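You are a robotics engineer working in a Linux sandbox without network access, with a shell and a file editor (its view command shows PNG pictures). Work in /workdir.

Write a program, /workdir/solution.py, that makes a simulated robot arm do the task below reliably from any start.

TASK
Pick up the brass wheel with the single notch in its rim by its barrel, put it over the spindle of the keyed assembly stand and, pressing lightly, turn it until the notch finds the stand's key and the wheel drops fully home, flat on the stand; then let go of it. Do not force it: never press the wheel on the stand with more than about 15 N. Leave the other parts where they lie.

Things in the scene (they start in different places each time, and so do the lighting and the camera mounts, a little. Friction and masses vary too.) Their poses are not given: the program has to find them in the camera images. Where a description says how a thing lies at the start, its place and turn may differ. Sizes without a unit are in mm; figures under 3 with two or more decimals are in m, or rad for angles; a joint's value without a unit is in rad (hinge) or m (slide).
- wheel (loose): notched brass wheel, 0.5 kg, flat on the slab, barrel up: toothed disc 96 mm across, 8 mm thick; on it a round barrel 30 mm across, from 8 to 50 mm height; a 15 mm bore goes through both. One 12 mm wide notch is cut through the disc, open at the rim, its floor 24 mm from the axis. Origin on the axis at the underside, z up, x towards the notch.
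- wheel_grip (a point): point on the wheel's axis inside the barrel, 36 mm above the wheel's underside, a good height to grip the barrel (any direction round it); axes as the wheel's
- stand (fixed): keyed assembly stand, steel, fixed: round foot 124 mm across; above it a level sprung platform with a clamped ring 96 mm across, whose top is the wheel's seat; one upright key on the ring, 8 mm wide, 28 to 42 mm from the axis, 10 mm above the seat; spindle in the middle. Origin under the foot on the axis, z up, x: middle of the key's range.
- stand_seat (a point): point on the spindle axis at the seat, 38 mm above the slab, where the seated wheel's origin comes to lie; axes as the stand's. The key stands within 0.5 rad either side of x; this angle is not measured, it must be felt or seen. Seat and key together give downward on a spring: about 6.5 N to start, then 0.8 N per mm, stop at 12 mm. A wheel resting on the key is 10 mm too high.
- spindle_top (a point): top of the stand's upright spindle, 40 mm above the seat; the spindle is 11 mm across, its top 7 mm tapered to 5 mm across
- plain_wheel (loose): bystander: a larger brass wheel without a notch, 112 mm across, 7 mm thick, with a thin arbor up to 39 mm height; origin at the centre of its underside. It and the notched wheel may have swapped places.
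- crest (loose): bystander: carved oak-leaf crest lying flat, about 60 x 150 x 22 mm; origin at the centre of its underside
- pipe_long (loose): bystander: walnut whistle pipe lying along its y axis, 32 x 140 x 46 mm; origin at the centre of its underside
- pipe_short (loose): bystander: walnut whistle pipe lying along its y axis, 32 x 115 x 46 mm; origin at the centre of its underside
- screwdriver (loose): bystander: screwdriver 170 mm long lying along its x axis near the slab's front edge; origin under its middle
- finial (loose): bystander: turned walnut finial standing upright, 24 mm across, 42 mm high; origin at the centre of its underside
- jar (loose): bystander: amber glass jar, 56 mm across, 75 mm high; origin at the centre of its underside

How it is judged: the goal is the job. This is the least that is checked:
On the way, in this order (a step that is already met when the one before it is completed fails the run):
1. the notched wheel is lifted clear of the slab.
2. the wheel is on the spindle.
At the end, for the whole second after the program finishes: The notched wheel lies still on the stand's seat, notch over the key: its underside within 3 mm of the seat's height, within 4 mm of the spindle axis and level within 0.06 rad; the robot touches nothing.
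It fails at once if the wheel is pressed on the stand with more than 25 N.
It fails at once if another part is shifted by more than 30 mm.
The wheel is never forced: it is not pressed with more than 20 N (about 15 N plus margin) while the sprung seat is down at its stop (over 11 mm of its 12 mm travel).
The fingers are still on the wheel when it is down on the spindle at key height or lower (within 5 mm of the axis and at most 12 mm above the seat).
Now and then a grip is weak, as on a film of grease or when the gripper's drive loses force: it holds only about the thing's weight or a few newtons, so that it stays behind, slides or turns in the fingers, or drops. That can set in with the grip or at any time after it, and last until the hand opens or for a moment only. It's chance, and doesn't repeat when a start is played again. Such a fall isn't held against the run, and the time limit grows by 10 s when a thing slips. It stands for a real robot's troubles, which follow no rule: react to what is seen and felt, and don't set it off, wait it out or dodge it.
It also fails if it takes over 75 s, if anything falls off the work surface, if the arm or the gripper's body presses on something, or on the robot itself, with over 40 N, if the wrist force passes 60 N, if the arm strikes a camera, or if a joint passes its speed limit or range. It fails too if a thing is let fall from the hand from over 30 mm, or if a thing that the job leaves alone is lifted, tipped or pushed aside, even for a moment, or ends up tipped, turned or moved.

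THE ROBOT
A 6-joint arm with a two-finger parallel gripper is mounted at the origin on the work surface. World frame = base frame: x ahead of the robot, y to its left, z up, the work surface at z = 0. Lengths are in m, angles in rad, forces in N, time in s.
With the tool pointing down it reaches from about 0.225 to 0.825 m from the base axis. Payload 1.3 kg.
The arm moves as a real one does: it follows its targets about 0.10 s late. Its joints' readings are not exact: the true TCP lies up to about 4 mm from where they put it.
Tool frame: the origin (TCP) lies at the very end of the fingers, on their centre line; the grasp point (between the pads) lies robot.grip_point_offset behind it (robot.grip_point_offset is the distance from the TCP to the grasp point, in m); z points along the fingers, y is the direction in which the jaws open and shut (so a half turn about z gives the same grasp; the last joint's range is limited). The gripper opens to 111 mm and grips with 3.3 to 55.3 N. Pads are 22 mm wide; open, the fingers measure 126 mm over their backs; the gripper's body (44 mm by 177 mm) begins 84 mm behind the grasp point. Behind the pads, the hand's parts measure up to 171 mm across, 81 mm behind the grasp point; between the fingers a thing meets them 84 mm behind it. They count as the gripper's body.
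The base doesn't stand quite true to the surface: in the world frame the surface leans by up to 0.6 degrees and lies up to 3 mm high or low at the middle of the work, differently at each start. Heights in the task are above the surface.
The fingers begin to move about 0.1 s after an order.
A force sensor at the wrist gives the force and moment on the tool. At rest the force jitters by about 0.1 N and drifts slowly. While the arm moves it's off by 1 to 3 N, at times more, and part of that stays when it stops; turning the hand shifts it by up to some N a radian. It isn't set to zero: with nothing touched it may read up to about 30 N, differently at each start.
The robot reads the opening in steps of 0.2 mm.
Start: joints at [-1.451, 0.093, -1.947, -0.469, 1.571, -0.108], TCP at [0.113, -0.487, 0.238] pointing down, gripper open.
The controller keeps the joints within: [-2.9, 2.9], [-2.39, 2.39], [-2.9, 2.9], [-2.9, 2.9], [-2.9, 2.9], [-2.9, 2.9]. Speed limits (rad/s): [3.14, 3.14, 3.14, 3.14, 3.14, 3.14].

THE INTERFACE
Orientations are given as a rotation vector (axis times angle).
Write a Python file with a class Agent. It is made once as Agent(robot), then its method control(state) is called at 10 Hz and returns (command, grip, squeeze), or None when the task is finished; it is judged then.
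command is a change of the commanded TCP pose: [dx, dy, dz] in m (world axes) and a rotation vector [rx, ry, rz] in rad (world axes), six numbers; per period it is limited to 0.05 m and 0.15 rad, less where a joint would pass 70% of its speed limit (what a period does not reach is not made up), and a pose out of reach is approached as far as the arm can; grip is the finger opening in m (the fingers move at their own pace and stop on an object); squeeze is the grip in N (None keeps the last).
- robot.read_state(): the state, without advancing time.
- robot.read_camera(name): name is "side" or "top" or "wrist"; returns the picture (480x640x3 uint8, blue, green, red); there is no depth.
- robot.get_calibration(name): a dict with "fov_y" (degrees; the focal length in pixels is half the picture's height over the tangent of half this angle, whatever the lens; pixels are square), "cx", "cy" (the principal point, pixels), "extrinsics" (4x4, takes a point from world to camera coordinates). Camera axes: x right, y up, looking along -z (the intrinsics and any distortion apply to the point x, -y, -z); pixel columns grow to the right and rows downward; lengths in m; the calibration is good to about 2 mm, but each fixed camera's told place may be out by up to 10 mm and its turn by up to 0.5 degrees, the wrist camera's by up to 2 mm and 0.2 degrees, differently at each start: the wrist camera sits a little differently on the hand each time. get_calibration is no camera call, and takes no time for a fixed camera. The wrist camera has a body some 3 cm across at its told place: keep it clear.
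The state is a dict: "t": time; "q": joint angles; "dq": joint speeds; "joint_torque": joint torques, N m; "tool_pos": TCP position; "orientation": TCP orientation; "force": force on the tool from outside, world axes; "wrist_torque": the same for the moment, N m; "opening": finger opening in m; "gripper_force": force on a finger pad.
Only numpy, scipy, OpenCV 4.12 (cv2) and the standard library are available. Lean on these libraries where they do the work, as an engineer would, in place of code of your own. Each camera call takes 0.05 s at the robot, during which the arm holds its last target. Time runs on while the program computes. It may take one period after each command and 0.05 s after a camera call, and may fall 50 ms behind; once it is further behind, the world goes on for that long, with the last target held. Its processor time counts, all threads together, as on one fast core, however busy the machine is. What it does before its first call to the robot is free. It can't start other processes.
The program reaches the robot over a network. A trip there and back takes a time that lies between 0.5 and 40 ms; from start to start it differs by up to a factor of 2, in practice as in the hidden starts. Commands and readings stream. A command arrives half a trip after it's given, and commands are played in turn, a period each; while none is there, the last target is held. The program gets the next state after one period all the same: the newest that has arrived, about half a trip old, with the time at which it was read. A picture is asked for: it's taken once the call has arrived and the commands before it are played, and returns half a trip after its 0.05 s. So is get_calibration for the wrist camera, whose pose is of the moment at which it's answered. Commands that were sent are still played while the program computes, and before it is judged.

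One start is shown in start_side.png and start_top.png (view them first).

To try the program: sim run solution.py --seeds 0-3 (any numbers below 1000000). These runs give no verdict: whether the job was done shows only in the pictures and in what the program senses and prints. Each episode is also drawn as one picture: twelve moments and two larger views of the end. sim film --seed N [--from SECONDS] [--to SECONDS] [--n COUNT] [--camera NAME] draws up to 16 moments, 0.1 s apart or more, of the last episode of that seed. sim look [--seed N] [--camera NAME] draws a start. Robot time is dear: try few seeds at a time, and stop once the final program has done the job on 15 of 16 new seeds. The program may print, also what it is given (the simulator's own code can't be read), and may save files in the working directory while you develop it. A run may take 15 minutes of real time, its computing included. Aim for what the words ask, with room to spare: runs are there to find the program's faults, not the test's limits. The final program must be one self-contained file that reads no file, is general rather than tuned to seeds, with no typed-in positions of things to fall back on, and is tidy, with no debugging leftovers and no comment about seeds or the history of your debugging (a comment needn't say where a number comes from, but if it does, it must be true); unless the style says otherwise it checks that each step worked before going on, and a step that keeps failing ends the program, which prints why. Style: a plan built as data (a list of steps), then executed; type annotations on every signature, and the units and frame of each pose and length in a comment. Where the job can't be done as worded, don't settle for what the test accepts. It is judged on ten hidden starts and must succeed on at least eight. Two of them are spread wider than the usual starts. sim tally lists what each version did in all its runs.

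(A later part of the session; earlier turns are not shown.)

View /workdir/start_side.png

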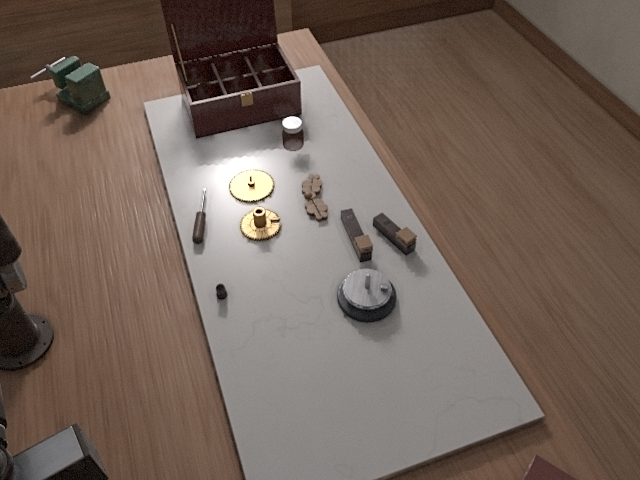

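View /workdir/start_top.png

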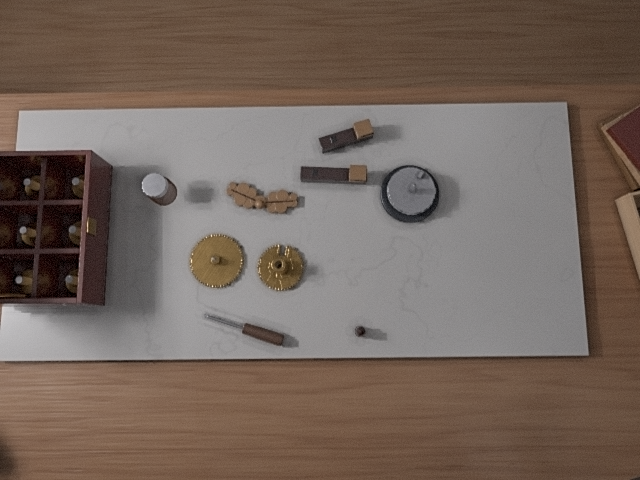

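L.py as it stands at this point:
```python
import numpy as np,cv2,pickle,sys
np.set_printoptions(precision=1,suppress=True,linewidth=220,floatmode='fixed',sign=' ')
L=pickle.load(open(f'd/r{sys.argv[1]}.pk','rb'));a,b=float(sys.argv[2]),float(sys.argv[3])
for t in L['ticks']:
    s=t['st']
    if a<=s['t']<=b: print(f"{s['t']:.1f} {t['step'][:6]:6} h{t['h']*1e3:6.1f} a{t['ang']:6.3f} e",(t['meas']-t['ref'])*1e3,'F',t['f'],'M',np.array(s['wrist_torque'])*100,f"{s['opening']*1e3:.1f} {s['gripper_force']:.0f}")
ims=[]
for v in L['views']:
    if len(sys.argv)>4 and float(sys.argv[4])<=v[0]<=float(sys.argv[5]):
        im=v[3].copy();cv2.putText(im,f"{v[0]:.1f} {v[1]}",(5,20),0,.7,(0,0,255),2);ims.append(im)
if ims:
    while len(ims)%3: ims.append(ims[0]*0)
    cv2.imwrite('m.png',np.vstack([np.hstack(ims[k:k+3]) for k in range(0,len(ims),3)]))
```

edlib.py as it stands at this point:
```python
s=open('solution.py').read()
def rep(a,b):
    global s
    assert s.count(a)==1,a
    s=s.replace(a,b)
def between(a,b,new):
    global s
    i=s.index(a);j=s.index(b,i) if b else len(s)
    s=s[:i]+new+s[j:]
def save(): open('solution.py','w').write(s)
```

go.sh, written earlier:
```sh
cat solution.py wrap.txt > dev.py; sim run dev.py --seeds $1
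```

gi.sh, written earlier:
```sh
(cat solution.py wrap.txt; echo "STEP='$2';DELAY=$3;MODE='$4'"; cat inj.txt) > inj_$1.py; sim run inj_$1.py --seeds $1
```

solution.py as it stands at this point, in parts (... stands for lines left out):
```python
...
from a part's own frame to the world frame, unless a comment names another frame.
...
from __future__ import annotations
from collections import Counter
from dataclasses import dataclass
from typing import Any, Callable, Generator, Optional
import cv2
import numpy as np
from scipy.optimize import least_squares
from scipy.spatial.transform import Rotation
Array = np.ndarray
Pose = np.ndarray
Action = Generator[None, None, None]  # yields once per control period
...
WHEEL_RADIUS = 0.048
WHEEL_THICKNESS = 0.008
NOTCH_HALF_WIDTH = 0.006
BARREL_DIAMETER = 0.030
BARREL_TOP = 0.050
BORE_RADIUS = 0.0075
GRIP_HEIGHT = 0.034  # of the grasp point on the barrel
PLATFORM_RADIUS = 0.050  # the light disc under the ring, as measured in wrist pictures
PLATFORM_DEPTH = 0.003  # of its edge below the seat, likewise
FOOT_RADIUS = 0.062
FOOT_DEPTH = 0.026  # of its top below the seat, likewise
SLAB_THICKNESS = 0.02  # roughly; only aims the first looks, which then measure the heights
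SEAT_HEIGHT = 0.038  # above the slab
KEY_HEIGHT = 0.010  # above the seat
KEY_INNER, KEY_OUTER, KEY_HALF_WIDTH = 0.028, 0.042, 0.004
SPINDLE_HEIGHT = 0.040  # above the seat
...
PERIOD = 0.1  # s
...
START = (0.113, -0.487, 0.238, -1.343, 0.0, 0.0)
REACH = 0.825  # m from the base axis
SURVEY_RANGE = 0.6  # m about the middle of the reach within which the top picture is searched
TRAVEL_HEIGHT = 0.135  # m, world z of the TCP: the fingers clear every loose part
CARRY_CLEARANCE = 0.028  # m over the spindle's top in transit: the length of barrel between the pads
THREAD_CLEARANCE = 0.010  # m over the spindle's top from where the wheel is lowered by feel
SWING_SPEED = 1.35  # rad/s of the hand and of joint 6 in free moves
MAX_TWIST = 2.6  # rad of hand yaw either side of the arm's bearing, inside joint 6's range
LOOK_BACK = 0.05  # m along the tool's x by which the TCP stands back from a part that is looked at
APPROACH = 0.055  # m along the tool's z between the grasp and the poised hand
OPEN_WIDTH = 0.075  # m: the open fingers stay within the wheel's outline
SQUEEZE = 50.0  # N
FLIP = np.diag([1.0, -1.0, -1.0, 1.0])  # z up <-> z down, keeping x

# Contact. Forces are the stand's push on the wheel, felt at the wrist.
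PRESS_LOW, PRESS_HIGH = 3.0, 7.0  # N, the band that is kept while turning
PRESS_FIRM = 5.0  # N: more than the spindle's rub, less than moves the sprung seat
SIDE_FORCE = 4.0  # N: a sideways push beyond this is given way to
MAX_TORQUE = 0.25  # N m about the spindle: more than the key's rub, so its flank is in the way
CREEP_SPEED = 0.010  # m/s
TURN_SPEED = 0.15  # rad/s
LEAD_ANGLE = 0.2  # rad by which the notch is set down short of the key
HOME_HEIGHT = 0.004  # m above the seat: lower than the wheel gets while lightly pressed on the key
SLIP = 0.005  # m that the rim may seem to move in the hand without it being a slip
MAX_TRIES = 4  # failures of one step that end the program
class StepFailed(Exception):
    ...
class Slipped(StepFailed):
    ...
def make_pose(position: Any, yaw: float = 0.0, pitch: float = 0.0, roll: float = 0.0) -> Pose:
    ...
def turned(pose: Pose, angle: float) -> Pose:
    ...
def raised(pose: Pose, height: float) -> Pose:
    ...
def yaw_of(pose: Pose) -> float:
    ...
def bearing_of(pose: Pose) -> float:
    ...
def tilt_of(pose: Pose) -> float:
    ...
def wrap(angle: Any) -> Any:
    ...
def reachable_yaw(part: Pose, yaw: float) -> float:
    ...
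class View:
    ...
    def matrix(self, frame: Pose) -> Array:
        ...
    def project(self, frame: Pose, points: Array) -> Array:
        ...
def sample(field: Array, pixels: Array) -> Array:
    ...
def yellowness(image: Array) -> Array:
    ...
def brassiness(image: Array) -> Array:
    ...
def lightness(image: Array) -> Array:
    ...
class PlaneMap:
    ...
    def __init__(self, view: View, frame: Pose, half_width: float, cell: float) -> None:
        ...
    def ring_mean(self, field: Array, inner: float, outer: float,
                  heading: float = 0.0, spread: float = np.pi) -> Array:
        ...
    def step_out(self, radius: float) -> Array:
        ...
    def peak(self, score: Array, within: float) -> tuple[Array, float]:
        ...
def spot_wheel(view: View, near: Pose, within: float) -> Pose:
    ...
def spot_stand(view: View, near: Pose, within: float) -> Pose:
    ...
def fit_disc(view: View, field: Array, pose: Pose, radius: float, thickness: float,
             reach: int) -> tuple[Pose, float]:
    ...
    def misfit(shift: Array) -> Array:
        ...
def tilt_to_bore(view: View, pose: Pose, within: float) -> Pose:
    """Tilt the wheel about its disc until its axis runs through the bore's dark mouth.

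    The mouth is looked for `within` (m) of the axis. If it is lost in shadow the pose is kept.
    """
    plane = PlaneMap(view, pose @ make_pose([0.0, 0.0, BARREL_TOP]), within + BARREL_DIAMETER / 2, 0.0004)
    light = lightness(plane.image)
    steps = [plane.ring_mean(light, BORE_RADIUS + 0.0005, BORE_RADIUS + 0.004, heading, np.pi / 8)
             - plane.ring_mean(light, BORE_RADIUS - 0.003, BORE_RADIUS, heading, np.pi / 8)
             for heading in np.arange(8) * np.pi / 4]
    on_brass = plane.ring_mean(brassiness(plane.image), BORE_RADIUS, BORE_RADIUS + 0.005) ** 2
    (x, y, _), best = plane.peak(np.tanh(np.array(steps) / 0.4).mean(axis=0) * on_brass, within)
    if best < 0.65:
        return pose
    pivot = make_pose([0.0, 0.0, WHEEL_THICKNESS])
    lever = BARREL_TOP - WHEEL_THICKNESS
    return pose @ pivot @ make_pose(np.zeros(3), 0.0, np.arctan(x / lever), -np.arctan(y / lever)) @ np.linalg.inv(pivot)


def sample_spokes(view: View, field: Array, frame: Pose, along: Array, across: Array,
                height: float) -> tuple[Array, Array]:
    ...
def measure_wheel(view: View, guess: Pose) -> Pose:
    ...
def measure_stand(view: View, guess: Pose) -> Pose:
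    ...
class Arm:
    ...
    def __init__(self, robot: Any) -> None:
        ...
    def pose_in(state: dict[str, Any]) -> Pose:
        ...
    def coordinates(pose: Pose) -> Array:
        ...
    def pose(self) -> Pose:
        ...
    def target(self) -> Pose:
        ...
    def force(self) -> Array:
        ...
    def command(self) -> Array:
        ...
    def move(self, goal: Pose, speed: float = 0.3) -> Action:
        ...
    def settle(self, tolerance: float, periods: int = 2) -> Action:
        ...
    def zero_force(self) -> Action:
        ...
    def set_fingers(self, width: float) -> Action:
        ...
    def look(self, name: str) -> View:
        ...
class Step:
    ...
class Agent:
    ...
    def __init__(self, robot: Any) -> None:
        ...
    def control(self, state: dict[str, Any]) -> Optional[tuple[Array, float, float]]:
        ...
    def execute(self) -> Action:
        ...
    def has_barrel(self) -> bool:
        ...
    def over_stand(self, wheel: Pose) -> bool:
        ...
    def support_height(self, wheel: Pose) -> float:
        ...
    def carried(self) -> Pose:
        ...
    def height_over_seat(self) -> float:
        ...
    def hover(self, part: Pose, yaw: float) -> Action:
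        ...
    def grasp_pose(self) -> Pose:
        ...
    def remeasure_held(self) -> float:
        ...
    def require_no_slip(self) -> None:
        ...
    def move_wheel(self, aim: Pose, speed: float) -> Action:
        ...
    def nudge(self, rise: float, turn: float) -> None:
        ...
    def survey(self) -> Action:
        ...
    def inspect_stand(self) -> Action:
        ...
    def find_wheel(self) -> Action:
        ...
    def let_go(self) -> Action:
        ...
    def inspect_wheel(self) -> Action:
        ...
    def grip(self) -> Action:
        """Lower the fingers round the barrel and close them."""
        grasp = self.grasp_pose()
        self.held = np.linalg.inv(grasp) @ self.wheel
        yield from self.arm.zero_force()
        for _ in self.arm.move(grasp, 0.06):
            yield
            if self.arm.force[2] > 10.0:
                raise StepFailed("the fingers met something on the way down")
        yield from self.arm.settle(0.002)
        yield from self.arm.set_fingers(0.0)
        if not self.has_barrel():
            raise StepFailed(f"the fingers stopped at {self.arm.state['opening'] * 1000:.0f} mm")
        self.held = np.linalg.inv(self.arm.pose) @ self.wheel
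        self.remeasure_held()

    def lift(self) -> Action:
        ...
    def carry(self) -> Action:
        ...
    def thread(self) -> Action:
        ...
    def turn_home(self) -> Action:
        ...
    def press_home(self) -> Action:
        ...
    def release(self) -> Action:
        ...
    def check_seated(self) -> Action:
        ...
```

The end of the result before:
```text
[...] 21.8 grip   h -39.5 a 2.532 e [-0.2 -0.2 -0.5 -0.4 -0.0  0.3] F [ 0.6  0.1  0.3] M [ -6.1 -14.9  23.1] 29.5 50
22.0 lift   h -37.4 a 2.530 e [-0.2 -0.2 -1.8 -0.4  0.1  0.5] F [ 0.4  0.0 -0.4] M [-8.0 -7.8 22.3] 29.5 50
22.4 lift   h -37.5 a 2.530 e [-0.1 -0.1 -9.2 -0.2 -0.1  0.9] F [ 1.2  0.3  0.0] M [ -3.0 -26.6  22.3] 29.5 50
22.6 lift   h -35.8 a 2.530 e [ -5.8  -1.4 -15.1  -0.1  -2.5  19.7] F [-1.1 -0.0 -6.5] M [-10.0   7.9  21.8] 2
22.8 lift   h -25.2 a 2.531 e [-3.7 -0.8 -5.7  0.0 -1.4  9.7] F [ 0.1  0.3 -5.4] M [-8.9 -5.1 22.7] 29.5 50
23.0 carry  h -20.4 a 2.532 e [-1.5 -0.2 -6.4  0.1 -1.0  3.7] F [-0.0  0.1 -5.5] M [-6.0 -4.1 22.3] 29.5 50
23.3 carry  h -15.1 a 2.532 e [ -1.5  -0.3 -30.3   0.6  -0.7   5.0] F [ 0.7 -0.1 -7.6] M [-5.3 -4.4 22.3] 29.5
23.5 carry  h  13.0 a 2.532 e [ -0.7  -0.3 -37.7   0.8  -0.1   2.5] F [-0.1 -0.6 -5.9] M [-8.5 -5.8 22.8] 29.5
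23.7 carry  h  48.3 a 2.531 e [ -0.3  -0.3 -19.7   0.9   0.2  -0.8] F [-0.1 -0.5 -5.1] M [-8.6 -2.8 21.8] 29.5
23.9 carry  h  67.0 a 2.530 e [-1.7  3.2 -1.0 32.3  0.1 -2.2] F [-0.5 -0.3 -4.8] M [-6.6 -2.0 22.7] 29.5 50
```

```bash
cd /workdir; python3 L.py 81554 17.9 28.5 | cut -c1-105 | awk 'NR%2'; sh go.sh 10 | tail -4;  sh go.sh 34
```

```text
18.0 carry  h  72.6 a 0.062 e [ -8.1  15.0   4.6 137.1  -7.0   0.4] F [-4.4 -1.3 -5.4] M [  8.4  10.6 -30
18.2 carry  h  72.6 a-0.083 e [-5.6  9.3  4.6 84.5 -6.7  1.1] F [-3.6 -1.5 -5.4] M [ 10.1   8.2 -26.8] 29
18.4 carry  h  72.5 a-0.178 e [-2.8  1.7  4.5 21.7 -6.6  1.5] F [-4.4 -0.5 -5.6] M [ 11.0   8.4 -24.7] 29
18.7 carry  h  68.7 a-0.207 e [-1.3 -4.6  5.7 -9.7 -2.8 -3.2] F [-4.2 -0.9 -5.5] M [ 10.1   6.1 -22.2] 29
18.9 carry  h  65.2 a-0.202 e [ 0.9 -1.5 10.6 -2.7 -1.0  1.1] F [-4.5 -0.8 -5.8] M [ 10.7  10.5 -23.5] 29
19.1 carry  h  57.6 a-0.199 e [ 2.2  0.1  7.6  1.0 -2.6  3.2] F [-4.3 -0.4 -5.6] M [ 11.0  10.3 -23.7] 29
19.3 carry  h  51.3 a-0.199 e [ 0.7  0.4  1.3  1.0 -0.3  1.2] F [-4.2 -0.9 -5.3] M [ 10.6   8.0 -24.4] 29
19.5 carry  h  50.9 a-0.199 e [ 0.4  0.4  0.9  1.1 -0.6  0.7] F [-4.4 -0.7 -5.4] M [ 10.6   8.6 -23.8] 29
19.7 carry  h  50.6 a-0.199 e [ 0.1  0.4  0.6  1.1 -0.1  0.3] F [-4.4 -0.6 -5.6] M [ 11.0   9.1 -23.6] 29
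19.9 thread h  50.5 a-0.199 e [ 0.0  0.4  1.5  1.1 -0.1 -0.1] F [-0.1 -0.1  0.1] M [ 11.2   9.0 -24.1] 29
20.1 thread h  49.9 a-0.199 e [ 0.3  0.3  2.9  1.1 -0.9  0.5] F [-0.1 -0.3  0.1] M [ 11.2   6.0 -23.5] 29
20.3 thread h  47.5 a-0.199 e [-0.0  0.4  2.5  0.8 -0.0 -0.2] F [-0.0 -0.1 -0.2] M [ 10.9   8.4 -23.9] 29
20.5 thread h  45.5 a-0.199 e [-0.0  0.4  2.5  0.8 -0.0 -0.2] F [ 0.3 -0.2 -0.0] M [ 11.7   8.7 -23.7] 29
20.7 thread h  43.6 a-0.199 e [ 0.0  0.4  2.6  0.8 -0.1 -0.1] F [ 0.1 -0.3 -0.0] M [ 11.5   8.2 -23.8] 29
20.9 thread h  41.6 a-0.199 e [ 0.0  0.4  2.6  0.9 -0.1 -0.1] F [ 0.2 -0.1 -0.1] M [ 11.4   8.5 -23.1] 29
21.1 thread h  39.6 a-0.200 e [-0.0  0.2  2.6  0.5 -0.0 -0.0] F [ 0.0 -0.1  0.0] M [ 12.6   9.2 -23.8] 29
21.3 thread h  37.6 a-0.200 e [-0.1 -0.2  2.6 -0.2 -0.1 -0.1] F [ 0.2  0.1  0.0] M [ 11.7   9.2 -24.0] 29
21.5 thread h  35.6 a-0.200 e [-0.1 -0.2  2.6 -0.2 -0.0 -0.0] F [ 0.0 -0.2 -0.0] M [ 12.4   8.8 -24.3] 29
21.7 thread h  33.6 a-0.200 e [-0.1 -0.2  2.6 -0.2 -0.1 -0.1] F [-0.0 -0.0 -0.0] M [ 11.9   8.9 -23.2] 29
21.9 thread h  31.6 a-0.200 e [-0.1 -0.2  2.6 -0.2 -0.1 -0.1] F [ 0.0 -0.0 -0.1] M [ 11.3   9.0 -24.2] 29
22.1 thread h  29.6 a-0.200 e [-0.1 -0.2  2.6 -0.2 -0.1 -0.1] F [ 0.2 -0.2 -0.1] M [ 11.8   8.7 -24.0] 29
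22.3 thread h  27.6 a-0.200 e [-0.1 -0.2  2.6 -0.2 -0.1 -0.1] F [ 0.3 -0.2  0.1] M [ 12.3   9.0 -23.9] 29
22.5 thread h  25.6 a-0.200 e [-0.1 -0.2  2.6 -0.2 -0.1 -0.1] F [-0.0  0.0  0.2] M [ 11.1   8.4 -23.6] 29
22.7 thread h  23.6 a-0.200 e [-0.1 -0.2  2.6 -0.2 -0.1 -0.1] F [ 0.3  0.1 -0.1] M [ 11.1   7.8 -23.9] 29
22.9 thread h  21.6 a-0.200 e [-0.1 -0.2  2.6 -0.2 -0.1 -0.0] F [ 0.1 -0.0  0.1] M [ 11.7   8.3 -24.0] 29
23.1 thread h  19.6 a-0.200 e [-0.1 -0.2  2.6 -0.2 -0.1 -0.0] F [ 0.2  0.1 -0.1] M [ 12.2   8.2 -23.5] 29
23.3 thread h  17.6 a-0.200 e [-0.1 -0.2  2.6 -0.2 -0.1 -0.0] F [ 0.0 -0.2 -0.2] M [ 11.3   8.3 -24.0] 29
23.5 thread h  15.6 a-0.200 e [-0.1 -0.2  2.6 -0.2 -0.1 -0.0] F [-0.1 -0.1  0.2] M [ 11.5   8.8 -23.5] 29
23.7 turn h h  13.1 a-0.196 e [-0.2 -0.3  2.4  3.7 -0.1 -0.0] F [ 0.0 -0.2 -0.0] M [ 10.9   8.8 -23.4] 29
24.1 turn h h  12.2 a-0.199 e [ 0.1 -0.4  2.0  0.9 -0.5  0.2] F [ 0.1 -0.1 -0.3] M [ 11.4   9.1 -23.4] 29
24.3 turn h h  10.6 a-0.200 e [-0.2 -0.3  1.6 -0.2  0.2 -0.2] F [-0.0  0.1 -0.3] M [ 11.3   8.5 -23.3] 29
24.5 turn h h   9.5 a-0.200 e [-0.1 -0.3  1.7 -0.3 -0.0 -0.1] F [-0.1 -0.1 -0.0] M [ 12.0   8.8 -23.2] 29
24.7 turn h h   9.2 a-0.200 e [ 0.5 -0.5  2.6 -0.3 -2.2  1.2] F [-0.2  0.1  1.7] M [ 12.3  11.3 -23.3] 29
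24.9 turn h h   8.9 a-0.200 e [  1.1  -0.6   3.0 -15.3  -4.3   2.2] F [-1.6  0.5  5.0] M [ 16.2  29.5 -23
25.1 turn h h   8.6 a-0.183 e [  1.1  -0.4   2.6 -27.9 -10.0  -6.5] F [-1.8  0.5  6.9] M [ 10.2  33.0 -27
25.3 turn h h   8.0 a-0.155 e [  1.1  -0.4   1.8 -30.3  -5.6  -0.5] F [-1.5  0.4  7.5] M [ 10.8  21.9 -27
25.5 turn h h   7.7 a-0.126 e [  0.9  -0.7   1.3 -31.4  -4.5   0.2] F [-1.0 -0.2  7.5] M [  3.6  17.1 -29
25.7 turn h h   7.5 a-0.097 e [  0.7  -1.0   1.1 -31.7  -3.5   0.1] F [-0.5 -0.5  7.3] M [ -4.9   5.0 -29
25.9 turn h h   7.3 a-0.068 e [  0.3  -1.4   0.5 -33.1  -1.6   0.7] F [-0.3 -0.3  7.8] M [ -1.5  -1.0 -30
26.1 turn h h   7.1 a-0.039 e [ -0.0  -1.5   0.1 -33.5  -0.4   0.1] F [-0.4 -0.7  7.6] M [ -4.9  -3.7 -30
26.3 seat   h   4.0 a-0.003 e [-2.8  0.7 -1.8  2.1 11.5  5.3] F [ 1.4 -0.9  1.6] M [  2.2 -13.8 -28.2] 29
26.5 seat   h   3.7 a-0.002 e [-2.9  0.7 -1.0  3.0 10.9  2.6] F [ 2.1 -0.7 -0.3] M [  3.5 -30.1 -29.0] 29
26.7 seat   h   3.0 a-0.003 e [-2.6  0.7 -0.5  1.8  8.0 -0.9] F [ 0.1 -0.6 -0.3] M [  8.5  10.8 -28.3] 29
26.9 seat   h   2.6 a-0.004 e [-1.6  0.6  0.4  1.1  4.4 -0.7] F [ 0.1 -0.4 -0.1] M [  9.7   9.5 -28.8] 29
27.1 seat   h   2.0 a-0.004 e [-1.0  0.3  1.0  0.6  2.4 -0.5] F [ 0.1 -0.4  0.0] M [ 10.1   9.7 -27.7] 29
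27.3 seat   h   1.3 a-0.005 e [-0.5  0.1  1.4  0.3  1.0 -0.2] F [ 0.3 -0.5 -0.0] M [  9.8   9.8 -28.1] 29
27.5 seat   h   0.4 a-0.005 e [-0.0 -0.0  1.8  0.2 -0.0  0.1] F [ 0.2 -0.4  0.1] M [  9.9  10.0 -29.0] 29
27.7 seat   h   0.1 a-0.005 e [ 0.7 -0.2  2.7  0.5 -2.1  1.2] F [-0.2 -0.4  1.8] M [ 19.3  23.0 -27.3] 29
27.9 releas h  -0.2 a-0.005 e [ 1.3 -0.3  0.0  0.4 -3.6  1.9] F [-2.4 -0.3  5.2] M [ 35.5  69.5 -25.5] 29
28.1 releas h   1.1 a-0.006 e [ 2.2 -1.5  1.3 -1.5 -9.5 -0.6] F [-0.4 -0.1  6.1] M [ 10.9  15.1 -28.9] 37
28.3 releas h  -0.3 a-0.006 e [ 1.2 -0.2 -0.1 -1.2 -2.3  0.8] F [ 0.5 -0.7  5.6] M [  9.7   5.7 -27.7] 67
28.5 releas h  -1.1 a-0.005 e [ 0.3 -0.1 -0.9 -0.4  1.0 -0.9] F [-0.2 -0.5  5.0] M [  8.9  12.6 -28.3] 74
    28.2 s: the wheel is home.
    log 65922 maxF 8.1 max Fz 7.6
seed 10 drawn, picture: /workdir/pics/film_25_10.png
1 run
seed 34: ran (32.4 s, 0.89 s of it while the program computed)
  peaks (forces smoothed over 0.04 s; joint_speed as a share of its limit): {'wrist_N': 6.85, 'joint_speed': 0.42}
  printed:
     3.7 stand [505.2 -63.1  56.9] [0.105 0.    0.   ]
     4.5 stand [505.  -63.1  57.2] [0.105 0.    0.   ]
     6.9 measure wheel wheel [554.8 381.5  17.8] [-2.875  0.     0.   ] tool [  52.2   10.6 -117.6] [-2.781 -0.     0.001]
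     11.1 measure wheel wheel [559.6 379.8  18.2] [-2.858  0.     0.   ] tool [ -5.1   1.8 -77.4] [ 0.221  0.001 -0.   ]
     13.9 grip wheel [559.3 379.5  19.1] [-2.853  0.     0.   ] tool [  0.2   0.4 -22.2] [ 0.234 -0.     0.001]
     14.9 lift wheel [558.  378.7  36.4] [-2.857 -0.003  0.001] tool [  0.4   0.6 -22.1] [ 0.231 -0.     0.001]
     19.8 carry wheel [504.8 -68.  128.4] [-0.091 -0.003 -0.01 ] tool [  0.3   0.7 -21.8] [ 0.238 -0.     0.001]
     25.0 thread wheel [504.9 -63.2  69.9] [-0.092  0.    -0.   ] tool [  0.2   0.7 -22. ] [ 0.241 -0.     0.001]
     31.0 check wheel [506.4 -62.9  55.6] [0.138 0.    0.   ] tool [  2.8   0.7 -77.3] [ 0.249 -0.002 -0.   ]
    31.0 s: the wheel is home.
    log 6189 maxF 8.3 max Fz 7.8
seed 34 drawn, picture: /workdir/pics/film_26_34.png
1 run
```

```bash
cd /workdir; cat > ed.py <<'E'
from edlib import *
rep('self.arm.set_fingers(0.0)','self.arm.set_fingers(SHUT_WIDTH)')
rep('SQUEEZE = 50.0','SHUT_WIDTH = 0.010  # m: well inside the barrel, yet empty fingers do not meet\nSQUEEZE = 50.0')
rep('''    return pose @ pivot @ make_pose(np.zeros(3), 0.0, np.arctan(x / lever), -np.arctan(y / lever)) @ np.linalg.inv(pivot)
''','''    tilt = make_pose(np.zeros(3), 0.0, np.arctan(x / lever), -np.arctan(y / lever))
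    return pose @ pivot @ tilt @ np.linalg.inv(pivot)
''')
save()
E
python3 ed.py; sed -n '1,125p;335,800p' solution.py; awk 'length>115{print FILENAME": "FNR}' solution.py
```

```bash
cd /workdir; sh gi.sh 14 "turn home" 13 drop | cut -c1-120; (cat solution.py wrap.txt; cat <<'E'
_ms2=measure_stand
def measure_stand(v,g): return turned(_ms2(v,g),0.45)
E
) > inj_k.py; sim run inj_k.py --seeds 15 | cut -c1-120
```

```text
"""Seat the notched brass wheel on the keyed stand.

The top camera finds the parts roughly and the wrist camera measures them. The wheel is
gripped with its notch facing the wrist camera, threaded on the spindle, set on the key a
little short of the key's seen angle and turned under a light press until it drops home.

Conventions: lengths in m, angles in rad, forces in N, times in s. A Pose is a 4x4 matrix
from a part's own frame to the world frame, unless a comment names another frame.
"""
from __future__ import annotations

from collections import Counter
from dataclasses import dataclass
from typing import Any, Callable, Generator, Optional

import cv2
import numpy as np
from scipy.optimize import least_squares
from scipy.spatial.transform import Rotation

Array = np.ndarray
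Pose = np.ndarray
Action = Generator[None, None, None]  # yields once per control period

# The parts, in m, in their own frames (origin on the axis at the underside, z up).
WHEEL_RADIUS = 0.048
WHEEL_THICKNESS = 0.008
NOTCH_HALF_WIDTH = 0.006
BARREL_DIAMETER = 0.030
BARREL_TOP = 0.050
BORE_RADIUS = 0.0075
GRIP_HEIGHT = 0.034  # of the grasp point on the barrel
PLATFORM_RADIUS = 0.050  # the light disc under the ring, as measured in wrist pictures
PLATFORM_DEPTH = 0.003  # of its edge below the seat, likewise
FOOT_RADIUS = 0.062
FOOT_DEPTH = 0.026  # of its top below the seat, likewise
SLAB_THICKNESS = 0.02  # roughly; only aims the first looks, which then measure the heights
SEAT_HEIGHT = 0.038  # above the slab
KEY_HEIGHT = 0.010  # above the seat
KEY_INNER, KEY_OUTER, KEY_HALF_WIDTH = 0.028, 0.042, 0.004
SPINDLE_HEIGHT = 0.040  # above the seat

# Motion.
PERIOD = 0.1  # s
# The controller's target at the start, which commands add to (the arm itself may sag from it):
# world x, y, z (m) of the TCP and its yaw (joint 1 less joint 6), pitch and roll (rad).
START = (0.113, -0.487, 0.238, -1.343, 0.0, 0.0)
REACH = 0.825  # m from the base axis
SURVEY_RANGE = 0.6  # m about the middle of the reach within which the top picture is searched
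TRAVEL_HEIGHT = 0.135  # m, world z of the TCP: the fingers clear every loose part
CARRY_CLEARANCE = 0.028  # m over the spindle's top in transit: the length of barrel between the pads
THREAD_CLEARANCE = 0.010  # m over the spindle's top from where the wheel is lowered by feel
SWING_SPEED = 1.35  # rad/s of the hand and of joint 6 in free moves
MAX_TWIST = 2.6  # rad of hand yaw either side of the arm's bearing, inside joint 6's range
LOOK_BACK = 0.05  # m along the tool's x by which the TCP stands back from a part that is looked at
APPROACH = 0.055  # m along the tool's z between the grasp and the poised hand
OPEN_WIDTH = 0.075  # m: the open fingers stay within the wheel's outline
SHUT_WIDTH = 0.010  # m: well inside the barrel, yet empty fingers do not meet
SQUEEZE = 50.0  # N
FLIP = np.diag([1.0, -1.0, -1.0, 1.0])  # z up <-> z down, keeping x

# Contact. Forces are the stand's push on the wheel, felt at the wrist.
PRESS_LOW, PRESS_HIGH = 3.0, 7.0  # N, the band that is kept while turning
PRESS_FIRM = 5.0  # N: more than the spindle's rub, less than moves the sprung seat
SIDE_FORCE = 4.0  # N: a sideways push beyond this is given way to
MAX_TORQUE = 0.25  # N m about the spindle: more than the key's rub, so its flank is in the way
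CREEP_SPEED = 0.010  # m/s
TURN_SPEED = 0.15  # rad/s
LEAD_ANGLE = 0.2  # rad by which the notch is set down short of the key
HOME_HEIGHT = 0.004  # m above the seat: lower than the wheel gets while lightly pressed on the key
SLIP = 0.005  # m that the rim may seem to move in the hand without it being a slip
MAX_TRIES = 4  # failures of one step that end the program


class StepFailed(Exception):
    """A step's check did not pass."""


class Slipped(StepFailed):
    """The wheel has moved in the fingers or left them: it needs a new grip."""


# ---------------------------------------------------------------- geometry

def make_pose(position: Any, yaw: float = 0.0, pitch: float = 0.0, roll: float = 0.0) -> Pose:
    """Pose from a position (m) and intrinsic z-y-x angles (rad)."""
    pose = np.eye(4)
    pose[:3, :3] = Rotation.from_euler("ZYX", [yaw, pitch, roll]).as_matrix()
    pose[:3, 3] = position
    return pose


def turned(pose: Pose, angle: float) -> Pose:
    """The pose turned about its own z axis (rad)."""
    return pose @ make_pose(np.zeros(3), angle)


def raised(pose: Pose, height: float) -> Pose:
    """The pose moved along world z (m)."""
    return make_pose([0.0, 0.0, height]) @ pose


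def yaw_of(pose: Pose) -> float:
    """Heading of the pose's x axis about world z (rad)."""
    return float(np.arctan2(pose[1, 0], pose[0, 0]))


def bearing_of(pose: Pose) -> float:
    """Direction of the pose's origin from the base axis (rad)."""
    return float(np.arctan2(pose[1, 3], pose[0, 3]))


def tilt_of(pose: Pose) -> float:
    """Angle between the pose's z axis and the vertical (rad)."""
    return float(np.arccos(min(1.0, abs(pose[2, 2]))))


def wrap(angle: Any) -> Any:
    """The angle (rad) brought into [-pi, pi)."""
    return (angle + np.pi) % (2 * np.pi) - np.pi


def reachable_yaw(part: Pose, yaw: float) -> float:
    """The world yaw (rad) nearest to `yaw` that the hand can take over a part."""
    bearing = bearing_of(part)
    angles, patches = sample_spokes(view, light, pose, along, across, KEY_HEIGHT)
    lengthwise = np.abs(np.gradient(patches[:, 6:-6].mean(axis=1), axis=1))
    crosswise = np.abs(np.gradient(patches[:, :, 6:-6].mean(axis=2), axis=1))
    sides = np.array([lengthwise[:, 3:6].mean(axis=1), lengthwise[:, -6:-3].mean(axis=1),
                      crosswise[:, 2:7].mean(axis=1), crosswise[:, -7:-2].mean(axis=1)])
    score = np.sqrt(sides).mean(axis=0) ** 2
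    if score.max() < 2.0 * np.median(score):
        raise StepFailed("the stand's key is not visible")
    return turned(pose, angles[score.argmax()])


# ---------------------------------------------------------------- the arm

class Arm:
    """Steers the TCP by a reference pose and reads the sensors."""

    def __init__(self, robot: Any) -> None:
        self.robot = robot
        self.state: dict[str, Any] = robot.read_state()
        self.width = OPEN_WIDTH  # m, ordered finger opening
        self.tare = np.zeros(3)  # N, world: the force reading with nothing touched
        self.reference = np.array(START)  # world x, y, z (m), yaw, pitch, roll (rad)
        self.ordered = np.array(START)  # the same, as far as commanded
        self.camera_in_tool: Optional[Pose] = None  # wrist camera frame to tool frame
        self.intrinsics: dict[str, Array] = {}

    @staticmethod
    def pose_in(state: dict[str, Any]) -> Pose:
        """The TCP's pose in a state."""
        pose = make_pose(state["tool_pos"])
        pose[:3, :3] = Rotation.from_rotvec(state["orientation"]).as_matrix()
        return pose

    @staticmethod
    def coordinates(pose: Pose) -> Array:
        """Position (m) and z-y-x angles (rad) of a downward tool pose, the yaw about the arm's bearing."""
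        angles = Rotation.from_matrix((pose @ FLIP)[:3, :3]).as_euler("ZYX")
        angles[0] = bearing_of(pose) + wrap(angles[0] - bearing_of(pose))
        return np.concatenate([pose[:3, 3], angles])

    @property
    def pose(self) -> Pose:
        """The TCP's measured pose."""
        return self.pose_in(self.state)

    @property
    def target(self) -> Pose:
        """The TCP's reference pose."""
        return make_pose(self.reference[:3], *self.reference[3:]) @ FLIP

    @property
    def force(self) -> Array:
        """Contact force on the tool (N, world)."""
        return np.asarray(self.state["force"]) - self.tare

    def command(self) -> Array:
        """This period's change of the commanded pose: world translation (m) and rotation vector (rad)."""
        change = self.reference - self.ordered
        change /= max(1.0, np.linalg.norm(change[:3]) / 0.045, np.linalg.norm(change[3:]) / 0.145)
        before = Rotation.from_euler("ZYX", self.ordered[3:])
        self.ordered += change
        turn = Rotation.from_euler("ZYX", self.ordered[3:]) * before.inv()
        return np.concatenate([change[:3], turn.as_rotvec()])

    def move(self, goal: Pose, speed: float = 0.3) -> Action:
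        """Ease the TCP along a straight line to `goal`, at most at `speed` (m/s)."""
        if np.hypot(*goal[:2, 3]) > REACH:
            raise StepFailed("the goal is out of reach")
        start = self.reference.copy()
        span = self.coordinates(goal) - start
        wrist_turn = abs(span[3] - (bearing_of(goal) - bearing_of(self.target)))  # rad, of joint 6
        turn = max(np.linalg.norm(span[3:]), wrist_turn)
        duration = 1.5 * max(np.linalg.norm(span[:3]) / speed, turn / SWING_SPEED, 0.25)
        for phase in np.linspace(0.0, 1.0, int(duration / PERIOD) + 2)[1:]:
            self.reference = start + span * phase ** 2 * (3 - 2 * phase)
            yield

    def settle(self, tolerance: float, periods: int = 2) -> Action:
        """Wait, 3 s at most, until the TCP stays within `tolerance` (m) of the reference for `periods`."""
        calm = 0
        for _ in range(round(3.0 / PERIOD)):
            yield
            calm = calm + 1 if np.linalg.norm((self.pose - self.target)[:3, 3]) < tolerance else 0
            if calm >= periods:
                return

    def zero_force(self) -> Action:
        """Take the present force reading as no contact."""
        readings = []
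        for _ in range(3):
            yield
            readings.append(self.state["force"])
        self.tare = np.mean(readings, axis=0)

    def set_fingers(self, width: float) -> Action:
        """Order an opening (m) and wait until the fingers stop."""
        self.width = width
        openings = []
        for _ in range(25):
            yield
            openings.append(self.state["opening"])
            if len(openings) >= 5 and np.ptp(openings[-3:]) < 0.0005:
                return

    def look(self, name: str) -> View:
        """Take a picture with the named camera."""
        image = self.robot.read_camera(name)
        if name == "wrist" and self.camera_in_tool is not None:
            self.state = self.robot.read_state()
            return View(image, self.intrinsics[name], self.pose @ self.camera_in_tool)
        calibration = self.robot.get_calibration(name)
        self.state = self.robot.read_state()
        focal = image.shape[0] / 2 / np.tan(np.radians(calibration["fov_y"]) / 2)
        self.intrinsics[name] = np.array([[focal, 0.0, calibration["cx"]],
                                          [0.0, focal, calibration["cy"]], [0.0, 0.0, 1.0]])
        camera = np.linalg.inv(calibration["extrinsics"]) @ FLIP
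        if name == "wrist":
            self.camera_in_tool = np.linalg.inv(self.pose) @ camera
        return View(image, self.intrinsics[name], camera)


# ---------------------------------------------------------------- the job

@dataclass(frozen=True)
class Step:
    """One entry of the plan."""

    name: str
    action: Callable[[], Action]
    fallback: str  # the step to go on from if this one fails
    holding: bool = False  # the wheel must stay between the fingers throughout
    only_to_recover: bool = False  # skipped unless a failure leads here


class Agent:
    """Builds the plan and executes it, one control period at a time."""

    def __init__(self, robot: Any) -> None:
        self.arm = Arm(robot)
        self.tip_height = GRIP_HEIGHT - robot.grip_point_offset  # m, of the TCP in the wheel's frame
        self.parking = self.arm.target  # a tool pose out of the top camera's way
        self.seat = np.eye(4)  # the seated wheel's pose: x towards the key
        self.wheel = np.eye(4)  # the loose wheel's pose when last seen
        self.held = np.eye(4)  # the gripped wheel's frame to the tool frame
        self.aim = np.eye(4)  # the pose that the gripped wheel is steered to
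        self.plan = [
            Step("survey", self.survey, "survey"),
            Step("measure stand", self.inspect_stand, "survey"),
            Step("find wheel", self.find_wheel, "find wheel", only_to_recover=True),
            Step("let go", self.let_go, "let go", only_to_recover=True),
            Step("measure wheel", self.inspect_wheel, "find wheel"),
            Step("grip", self.grip, "let go"),
            Step("lift", self.lift, "let go", holding=True),
            Step("carry", self.carry, "let go", holding=True),
            Step("thread", self.thread, "carry", holding=True),
            Step("turn home", self.turn_home, "let go", holding=True),
            Step("seat", self.press_home, "let go", holding=True),
            Step("release", self.release, "let go"),
            Step("check", self.check_seated, "measure wheel"),
        ]
        self.execution = self.execute()

    def control(self, state: dict[str, Any]) -> Optional[tuple[Array, float, float]]:
        """One control period: (pose change, finger opening in m, squeeze in N), or None at the end."""
        self.arm.state = state
        try:
            next(self.execution)
        except StopIteration:
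            return None
        return self.arm.command(), self.arm.width, SQUEEZE

    def execute(self) -> Action:
        """Run the plan; after a failure go on from the step's fallback, up to MAX_TRIES times."""
        names = [step.name for step in self.plan]
        failures: Counter[str] = Counter()
        index = 0
        while index < len(self.plan):
            step = self.plan[index]
            try:
                for _ in step.action():
                    yield
                    if step.holding and not self.has_barrel():
                        raise Slipped("the wheel has left the fingers")
            except StepFailed as failure:
                failures[step.name] += 1
                print(f"{self.arm.state['t']:.1f} s, {step.name}: {failure}")
                if failures[step.name] >= MAX_TRIES:
                    print(f"Giving up: '{step.name}' failed {MAX_TRIES} times.")
                    return
                index = names.index("let go" if isinstance(failure, Slipped) else step.fallback)
                yield
                continue
            index += 1
            while index < len(self.plan) and self.plan[index].only_to_recover:
                index += 1
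        print(f"{self.arm.state['t']:.1f} s: the wheel is home.")

    # -- helpers

    def has_barrel(self) -> bool:
        """Whether the fingers stand at the barrel's width."""
        return abs(self.arm.state["opening"] - BARREL_DIAMETER) < 0.006

    def over_stand(self, wheel: Pose) -> bool:
        """Whether a wheel at this pose is on or just above the spindle."""
        return bool(np.linalg.norm(wheel[:2, 3] - self.seat[:2, 3]) < 0.02)

    def support_height(self, wheel: Pose) -> float:
        """World z (m) of the seat or the slab, whichever is under a wheel at this pose."""
        return float(self.seat[2, 3] - (0.0 if self.over_stand(wheel) else SEAT_HEIGHT))

    def carried(self) -> Pose:
        """The gripped wheel's pose, going by the arm."""
        return self.arm.pose @ self.held

    def height_over_seat(self) -> float:
        """Height (m) of the gripped wheel's underside above the seat."""
        return float(self.carried()[2, 3] - self.seat[2, 3])

    def hover(self, part: Pose, yaw: float) -> Action:
        """Bring the wrist camera to rest above a part, the hand at world `yaw` (rad)."""
        height = max(TRAVEL_HEIGHT, part[2, 3] + 0.085)
        yaw = reachable_yaw(part, yaw)
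        yield from self.arm.move(make_pose([*part[:2, 3], height], yaw) @ make_pose([-LOOK_BACK, 0, 0]) @ FLIP)
        yield from self.arm.settle(0.003)

    def grasp_pose(self) -> Pose:
        """Tool pose round the barrel, the notch facing the wrist camera as far as joint 6 allows."""
        notch = yaw_of(self.wheel)
        hand = turned(self.wheel, wrap(reachable_yaw(self.wheel, notch) - notch))
        return hand @ make_pose([0.0, 0.0, self.tip_height]) @ FLIP

    def remeasure_held(self) -> float:
        """Look at the gripped wheel and update its place in the hand; returns how far its rim has moved (m)."""
        view = self.arm.look("wrist")
        before = self.held
        self.held = np.linalg.inv(self.arm.pose) @ measure_wheel(view, self.carried())
        shift = np.linalg.inv(before) @ self.held
        return float(np.linalg.norm(shift[:3, 3]) + WHEEL_RADIUS * Rotation.from_matrix(shift[:3, :3]).magnitude())

    def require_no_slip(self) -> None:
        """Fail if the wheel is seen to have moved in the fingers."""
        moved = self.remeasure_held()
        if moved > SLIP:
            raise Slipped(f"the wheel has moved {moved * 1000:.0f} mm in the fingers")

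    def move_wheel(self, aim: Pose, speed: float) -> Action:
        """Carry the gripped wheel to a pose, at most at `speed` (m/s)."""
        self.aim = aim
        yield from self.arm.move(aim @ np.linalg.inv(self.held), speed)

    def nudge(self, rise: float, turn: float) -> None:
        """Raise (m) and turn (rad) the gripped wheel, giving way to the spindle's sideways push."""
        push = np.linalg.norm(self.arm.force[:2])
        direction = self.arm.force[:2] / (push + 1e-9)
        already = (self.aim - self.carried())[:2, 3] @ direction
        give = 0.0005 * direction if push > SIDE_FORCE and already < 0.003 else np.zeros(2)
        self.aim = make_pose([*give, rise]) @ turned(self.aim, turn)
        self.arm.reference = self.arm.coordinates(self.aim @ np.linalg.inv(self.held))

    # -- steps

    def survey(self) -> Action:
        """Find the stand and the wheel roughly, from above."""
        yield from self.arm.move(self.parking)
        view = self.arm.look("top")
        slab = make_pose([REACH / 2, 0.0, SLAB_THICKNESS])
        self.seat = spot_stand(view, raised(slab, SEAT_HEIGHT), SURVEY_RANGE)
        self.wheel = spot_wheel(view, slab, SURVEY_RANGE)

    def inspect_stand(self) -> Action:
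        """Measure the seat and the key twice, the second time with the hand turned as for seating."""
        yield from self.hover(self.seat, bearing_of(self.seat))
        view = self.arm.look("wrist")
        first = measure_stand(view, spot_stand(view, self.seat, 0.05))
        yield from self.hover(first, yaw_of(first) - LEAD_ANGLE)
        self.seat = measure_stand(self.arm.look("wrist"), first)
        apart = np.linalg.inv(first) @ self.seat
        if np.linalg.norm(apart[:3, 3]) > 0.007 or abs(yaw_of(apart)) > 0.15:
            raise StepFailed("two looks at the stand disagree")

    def find_wheel(self) -> Action:
        """Clear the top camera's view and find the wheel anew."""
        yield from self.arm.move(self.parking, 0.45)
        slab = make_pose([REACH / 2, 0.0, self.seat[2, 3] - SEAT_HEIGHT])
        self.wheel = spot_wheel(self.arm.look("top"), slab, SURVEY_RANGE)

    def let_go(self) -> Action:
        """Set the wheel down if it is still in the fingers, open them and rise."""
        self.wheel = self.carried()
        floor = self.support_height(self.wheel)
        landed = min(self.arm.force[2] + PRESS_LOW, PRESS_LOW)  # N
        while (self.arm.state["opening"] > BARREL_DIAMETER / 2 and self.arm.force[2] < landed
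               and self.arm.reference[2] > floor + self.tip_height - 0.003):
            self.arm.reference[2] -= CREEP_SPEED * PERIOD
            yield
        self.arm.reference[2] = max(self.arm.reference[2], self.arm.pose[2, 3])
        yield from self.release()

    def inspect_wheel(self) -> Action:
        """Measure the loose wheel from above, then again with the hand poised over its barrel."""
        near = make_pose([*self.wheel[:2, 3], self.support_height(self.wheel)])
        yield from self.hover(near, self.arm.reference[3])
        view = self.arm.look("wrist")
        self.wheel = measure_wheel(view, spot_wheel(view, near, 0.04 if self.over_stand(near) else 0.15))
        yield from self.arm.move(self.grasp_pose() @ make_pose([0.0, 0.0, -APPROACH]))
        yield from self.arm.settle(0.003)
        self.wheel = measure_wheel(self.arm.look("wrist"), self.wheel)

    def grip(self) -> Action:
        """Lower the fingers round the barrel and close them."""
        grasp = self.grasp_pose()
        self.held = np.linalg.inv(grasp) @ self.wheel
        yield from self.arm.zero_force()
        for _ in self.arm.move(grasp, 0.06):
            yield
            if self.arm.force[2] > 10.0:
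                raise StepFailed("the fingers met something on the way down")
        yield from self.arm.settle(0.002)
        yield from self.arm.set_fingers(SHUT_WIDTH)
        if not self.has_barrel():
            raise StepFailed(f"the fingers stopped at {self.arm.state['opening'] * 1000:.0f} mm")
        self.held = np.linalg.inv(self.arm.pose) @ self.wheel
        self.remeasure_held()

    def lift(self) -> Action:
        """Raise the wheel a little, level (and centred, if on the spindle), and see that it has come along."""
        wheel = self.carried()
        axis = (self.seat if self.over_stand(wheel) else wheel)[:2, 3]
        level = make_pose([*axis, wheel[2, 3] + 0.018], yaw_of(wheel))
        yield from self.move_wheel(level, 0.05)
        yield from self.arm.settle(0.004)
        self.require_no_slip()

    def carry(self) -> Action:
        """Bring the wheel level over the spindle, its notch a little short of the key."""
        top = raised(turned(self.seat, -LEAD_ANGLE), SPINDLE_HEIGHT)
        rise = top[2, 3] + CARRY_CLEARANCE - self.aim[2, 3]
        yield from self.move_wheel(raised(self.aim, rise), 0.2)
        yield from self.move_wheel(raised(top, CARRY_CLEARANCE), 0.3)
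        self.remeasure_held()
        yield from self.move_wheel(raised(top, THREAD_CLEARANCE), 0.05)
        yield from self.arm.settle(0.002, 4)
        yield from self.arm.zero_force()

    def thread(self) -> Action:
        """Lower the wheel down the spindle to just above the key."""
        while self.height_over_seat() > KEY_HEIGHT + 0.004:
            if self.arm.force[2] > PRESS_FIRM:
                self.nudge(self.carried()[2, 3] - self.aim[2, 3], 0.0)
                yield
                self.require_no_slip()
                raise StepFailed(f"the wheel is held up {self.height_over_seat() * 1000:.0f} mm above the seat")
            self.nudge(-CREEP_SPEED * PERIOD, 0.0)
            yield
        self.require_no_slip()

    def turn_home(self) -> Action:
        """Press lightly and turn across the key's seen angle, then wider, until the wheel drops."""
        idle_torque = self.arm.state["wrist_torque"][2]
        for end in (LEAD_ANGLE, -3 * LEAD_ANGLE, 3 * LEAD_ANGLE):
            while abs(left := wrap(yaw_of(self.seat) + end - yaw_of(self.aim))) > 1e-3:
                if self.height_over_seat() < HOME_HEIGHT:
                    return
                if abs(self.arm.state["wrist_torque"][2] - idle_torque) > MAX_TORQUE:
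                    self.nudge(0.0, wrap(yaw_of(self.carried()) - yaw_of(self.aim)))
                    yield
                    self.remeasure_held()
                    if self.height_over_seat() > KEY_HEIGHT - 0.003:
                        raise StepFailed("the wheel jams before it has dropped")
                    self.aim = self.arm.target @ self.held
                    return
                press = self.arm.force[2]
                if press < PRESS_LOW:
                    self.nudge(-0.6 * CREEP_SPEED * PERIOD, 0.0)
                else:
                    ease = np.clip(0.0002 * (press - PRESS_HIGH), 0.0, 0.002)
                    self.nudge(ease, np.clip(left, -TURN_SPEED * PERIOD, TURN_SPEED * PERIOD))
                yield
            self.require_no_slip()
        raise StepFailed("the notch has not found the key")

    def press_home(self) -> Action:
        """Follow the wheel down until the seat carries it."""
        while self.arm.force[2] < PRESS_FIRM - 0.5:
            if self.aim[2, 3] < self.seat[2, 3] - 0.008:
                raise Slipped("the fingers slide down the barrel")
            self.nudge(-0.6 * CREEP_SPEED * PERIOD, 0.0)
            yield
        self.nudge(self.carried()[2, 3] - self.aim[2, 3], 0.0)

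    def release(self) -> Action:
        """Open the fingers and draw them up clear of the barrel."""
        yield from self.arm.set_fingers(OPEN_WIDTH)
        if self.arm.state["opening"] < OPEN_WIDTH - 0.01:
            raise StepFailed("the fingers have not opened")
        yield from self.arm.move(raised(self.arm.target, APPROACH), 0.15)

    def check_seated(self) -> Action:
        """See that the wheel lies flat on the seat with its notch over the key."""
        yield from self.arm.settle(0.003)
        self.wheel = self.seat
        try:
            self.wheel = measure_wheel(self.arm.look("wrist"), self.seat)
        except StepFailed:
            yield from self.hover(self.seat, yaw_of(self.seat))
            self.wheel = measure_wheel(self.arm.look("wrist"), self.seat)
        off = np.linalg.inv(self.seat) @ self.wheel
        if off[2, 3] > HOME_HEIGHT or tilt_of(off) > 0.07 or abs(yaw_of(off)) > 0.15:
            raise StepFailed(f"the wheel is {off[2, 3] * 1000:.0f} mm high, tilted {tilt_of(off):.2f} rad "
                             f"and {yaw_of(off):.2f} rad off the key")
```

```text
seed 14: ran (29.38 s, 1.01 s of it while the program computed)
  peaks (forces smoothed over 0.04 s; joint_speed as a share of its limit): {'wrist_N': 7.25, 'joint_speed': 0.44}
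  printed:
     3.4 stand [ 500.4 -170.4   58.3] [0.428 0.    0.   ]
     4.7 stand [ 500.5 -171.1   58. ] [0.419 0.    0.   ]
     6.9 measure wheel wheel [581.9 189.5  18.6] [-2.196  0.     0.   ] tool [  53.2  -11.8 -116.8] [-2.424 -0.     0.00
     9.9 measure wheel wheel [584.3 192.1  19.3] [-2.189  0.     0.   ] tool [ -3.5   1.1 -77. ] [0.012 0.001 0.001]
     12.7 grip wheel [584.1 192.   19.9] [-2.194  0.    -0.   ] tool [  0.2  -0.  -22.5] [-0.005  0.    -0.001]
     13.8 lift wheel [583.  191.3  37.2] [-2.191 -0.002 -0.002] tool [  0.2  -0.  -22.6] [-0.003  0.    -0.001]
     18.0 carry wheel [ 500.8 -170.7  130.6] [ 0.213 -0.001 -0.008] tool [  0.5  -0.  -22.1] [-0.008  0.    -0.001]
     23.3 thread wheel [ 500.3 -171.3   70.9] [0.22 0.   0.  ] tool [  0.5  -0.  -22. ] [-0.007  0.    -0.001]
    INJECT 24.5417
     26.0 turn home wheel [ 498.3 -173.5   59.3] [ 0.484 -0.004  0.002] tool [ -1.5  -0.6 -30.2] [-0.009  0.    -0.001]
     28.0 check wheel [ 498.2 -173.    57.8] [0.473 0.    0.   ] tool [ -1.9  -1.4 -86.4] [-0.016 -0.    -0.002]
    28.0 s: the wheel is home.
    log 78740 maxF 8.9 max Fz 7.9
seed 14 drawn, picture: /workdir/pics/film_27_14.png
1 run
seed 15: stopped at 85.00 s: out of time (85.0 s, 2.45 s of it while the program computed)
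  peaks (forces smoothed over 0.04 s; joint_speed as a share of its limit): {'wrist_N': 10.08, 'joint_speed': 0.42}
  printed:
     3.4 stand [ 466.2 -147.4   54.9] [-0.305  0.     0.   ]
     4.2 stand [ 465.8 -147.    54.8] [-0.309  0.     0.   ]
     5.4 measure wheel wheel [465.2  45.1  17.3] [2.405 0.    0.   ] tool [  49.4   -3.4 -119.9] [ 2.46  -0.002  0.003]
     8.7 measure wheel wheel [466.   40.5  17.3] [2.397 0.    0.   ] tool [ -4.4   2.5 -77.5] [-0.011  0.001 -0.001]
     11.4 grip wheel [464.6  40.   18.5] [2.398 0.    0.   ] tool [  0.5   1.7 -22. ] [0.001 0.001 0.002]
     12.4 lift wheel [463.5  40.1  36.2] [ 2.403 -0.002  0.002] tool [  0.5   1.7 -22. ] [0.007 0.001 0.002]
     16.1 carry wheel [ 465.9 -146.9  127.3] [-0.052 -0.005 -0.002] tool [  0.7   1.6 -20.9] [0.01  0.001 0.002]
     21.3 thread wheel [ 465.8 -147.1   67.1] [-0.061  0.    -0.   ] tool [  0.8   1.7 -21.6] [0.008 0.001 0.002]
     24.9 turn home wheel [ 464.6 -146.6   64.8] [0.333 0.003 0.002] tool [  1.1   1.6 -21.6] [0.005 0.001 0.002]
     33.2 check wheel [ 465.4 -147.3   55.6] [-0.292  0.     0.   ] tool [  0.3   1.  -77.4] [ 0.001 -0.001  0.002]
    33.2 s, check: the wheel is 1 mm high, tilted 0.00 rad and -0.43 rad off the key
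     34.2 measure wheel wheel [ 465.7 -147.1   55.3] [-0.29  0.    0.  ] tool [ 49.6   0.7 -85.8] [0.004 0.001 0.   ]
     35.0 measure wheel wheel [ 465.4 -146.5   54.5] [-0.292  0.     0.   ] tool [  0.1   1.1 -79. ] [-0.001  0.001 -0. 
     37.8 grip wheel [ 465.9 -145.7   55.8] [-0.309  0.    -0.001] tool [  0.2   2.4 -21.9] [-0.011  0.    -0.002]
     38.7 lift wheel [ 467.4 -147.7   70.6] [-0.285  0.005 -0.004] tool [  3.8   2.1 -24.1] [ 0.011  0.    -0.002]
    38.7 s, lift: the wheel has moved 5 mm in the fingers
     42.9 measure wheel wheel [ 468.  -147.4   55.7] [-0.292  0.     0.   ] tool [ 49.2   0.6 -85.1] [ 0.006  0.001 -0. 
     43.8 measure wheel wheel [ 467.6 -146.9   54.7] [-0.292  0.     0.   ] tool [  0.    1.1 -79.2] [ 0.001  0.001 -0. 
     46.5 grip wheel [ 467.3 -147.1   55.4] [-0.296 -0.     0.001] tool [ -0.    2.8 -22.4] [-0.002 -0.001  0.007]
     47.5 lift wheel [ 464.1 -145.6   72. ] [-0.286  0.005  0.003] tool [ -0.1   2.9 -22.7] [ 0.008 -0.001  0.007]
     48.4 carry wheel [ 465.9 -142.9  124.2] [-0.077  0.002 -0.   ] tool [ -0.1   2.7 -21.7] [ 0.004 -0.001  0.007]
     53.7 thread wheel [ 466.  -147.2   67.2] [-0.061  0.    -0.   ] tool [  0.2   2.8 -22.3] [ 0.002 -0.001  0.007]
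     57.2 turn home wheel [ 464.5 -146.6   64.9] [0.338 0.002 0.002] tool [  0.4   2.6 -22.4] [ 0.003 -0.001  0.007]
     65.4 check wheel [ 465.2 -147.2   55.3] [-0.307  0.     0.   ] tool [ -0.3   1.6 -76.5] [-0.001 -0.004  0.006]
    65.4 s, check: the wheel is 0 mm high, tilted 0.00 rad and -0.45 rad off the key
     66.4 measure wheel wheel [ 465.7 -146.9   55.1] [-0.306  0.     0.   ] tool [ 49.7   0.7 -86. ] [0.001 0.001 0.   ]
     67.2 measure wheel wheel [ 465.5 -146.6   54.5] [-0.306  0.     0.   ] tool [  0.2   0.9 -78.8] [ 0.002  0.001 -0. 
     69.9 grip wheel [ 465.5 -146.5   55.7] [-0.308 -0.    -0.   ] tool [  0.2   2.8 -21.9] [-0.002 -0.001  0.008]
    log 58929 maxF 10.9 max Fz 8.8
     73.7 lift wheel [ 463.2 -146.3   67.8] [-0.307  0.009  0.01 ] tool [  0.2   2.8 -22.9] [ 0.004 -0.001  0.008]
     74.6 carry wheel [ 460.8 -143.7  118.2] [-0.082  0.017  0.005] tool [  0.2   2.8 -21.2] [-0.    -0.001  0.008]
     80.0 thread wheel [ 465.9 -147.2   66.8] [-0.06  0.   -0.  ] tool [  0.4   2.8 -22.2] [-0.001 -0.001  0.008]
     83.5 turn home wheel [ 464.5 -146.6   64.9] [0.333 0.002 0.002] tool [  0.5   2.7 -22.2] [-0.004 -0.001  0.008]
seed 15 drawn, picture: /workdir/pics/film_28_15.png
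1 run
```

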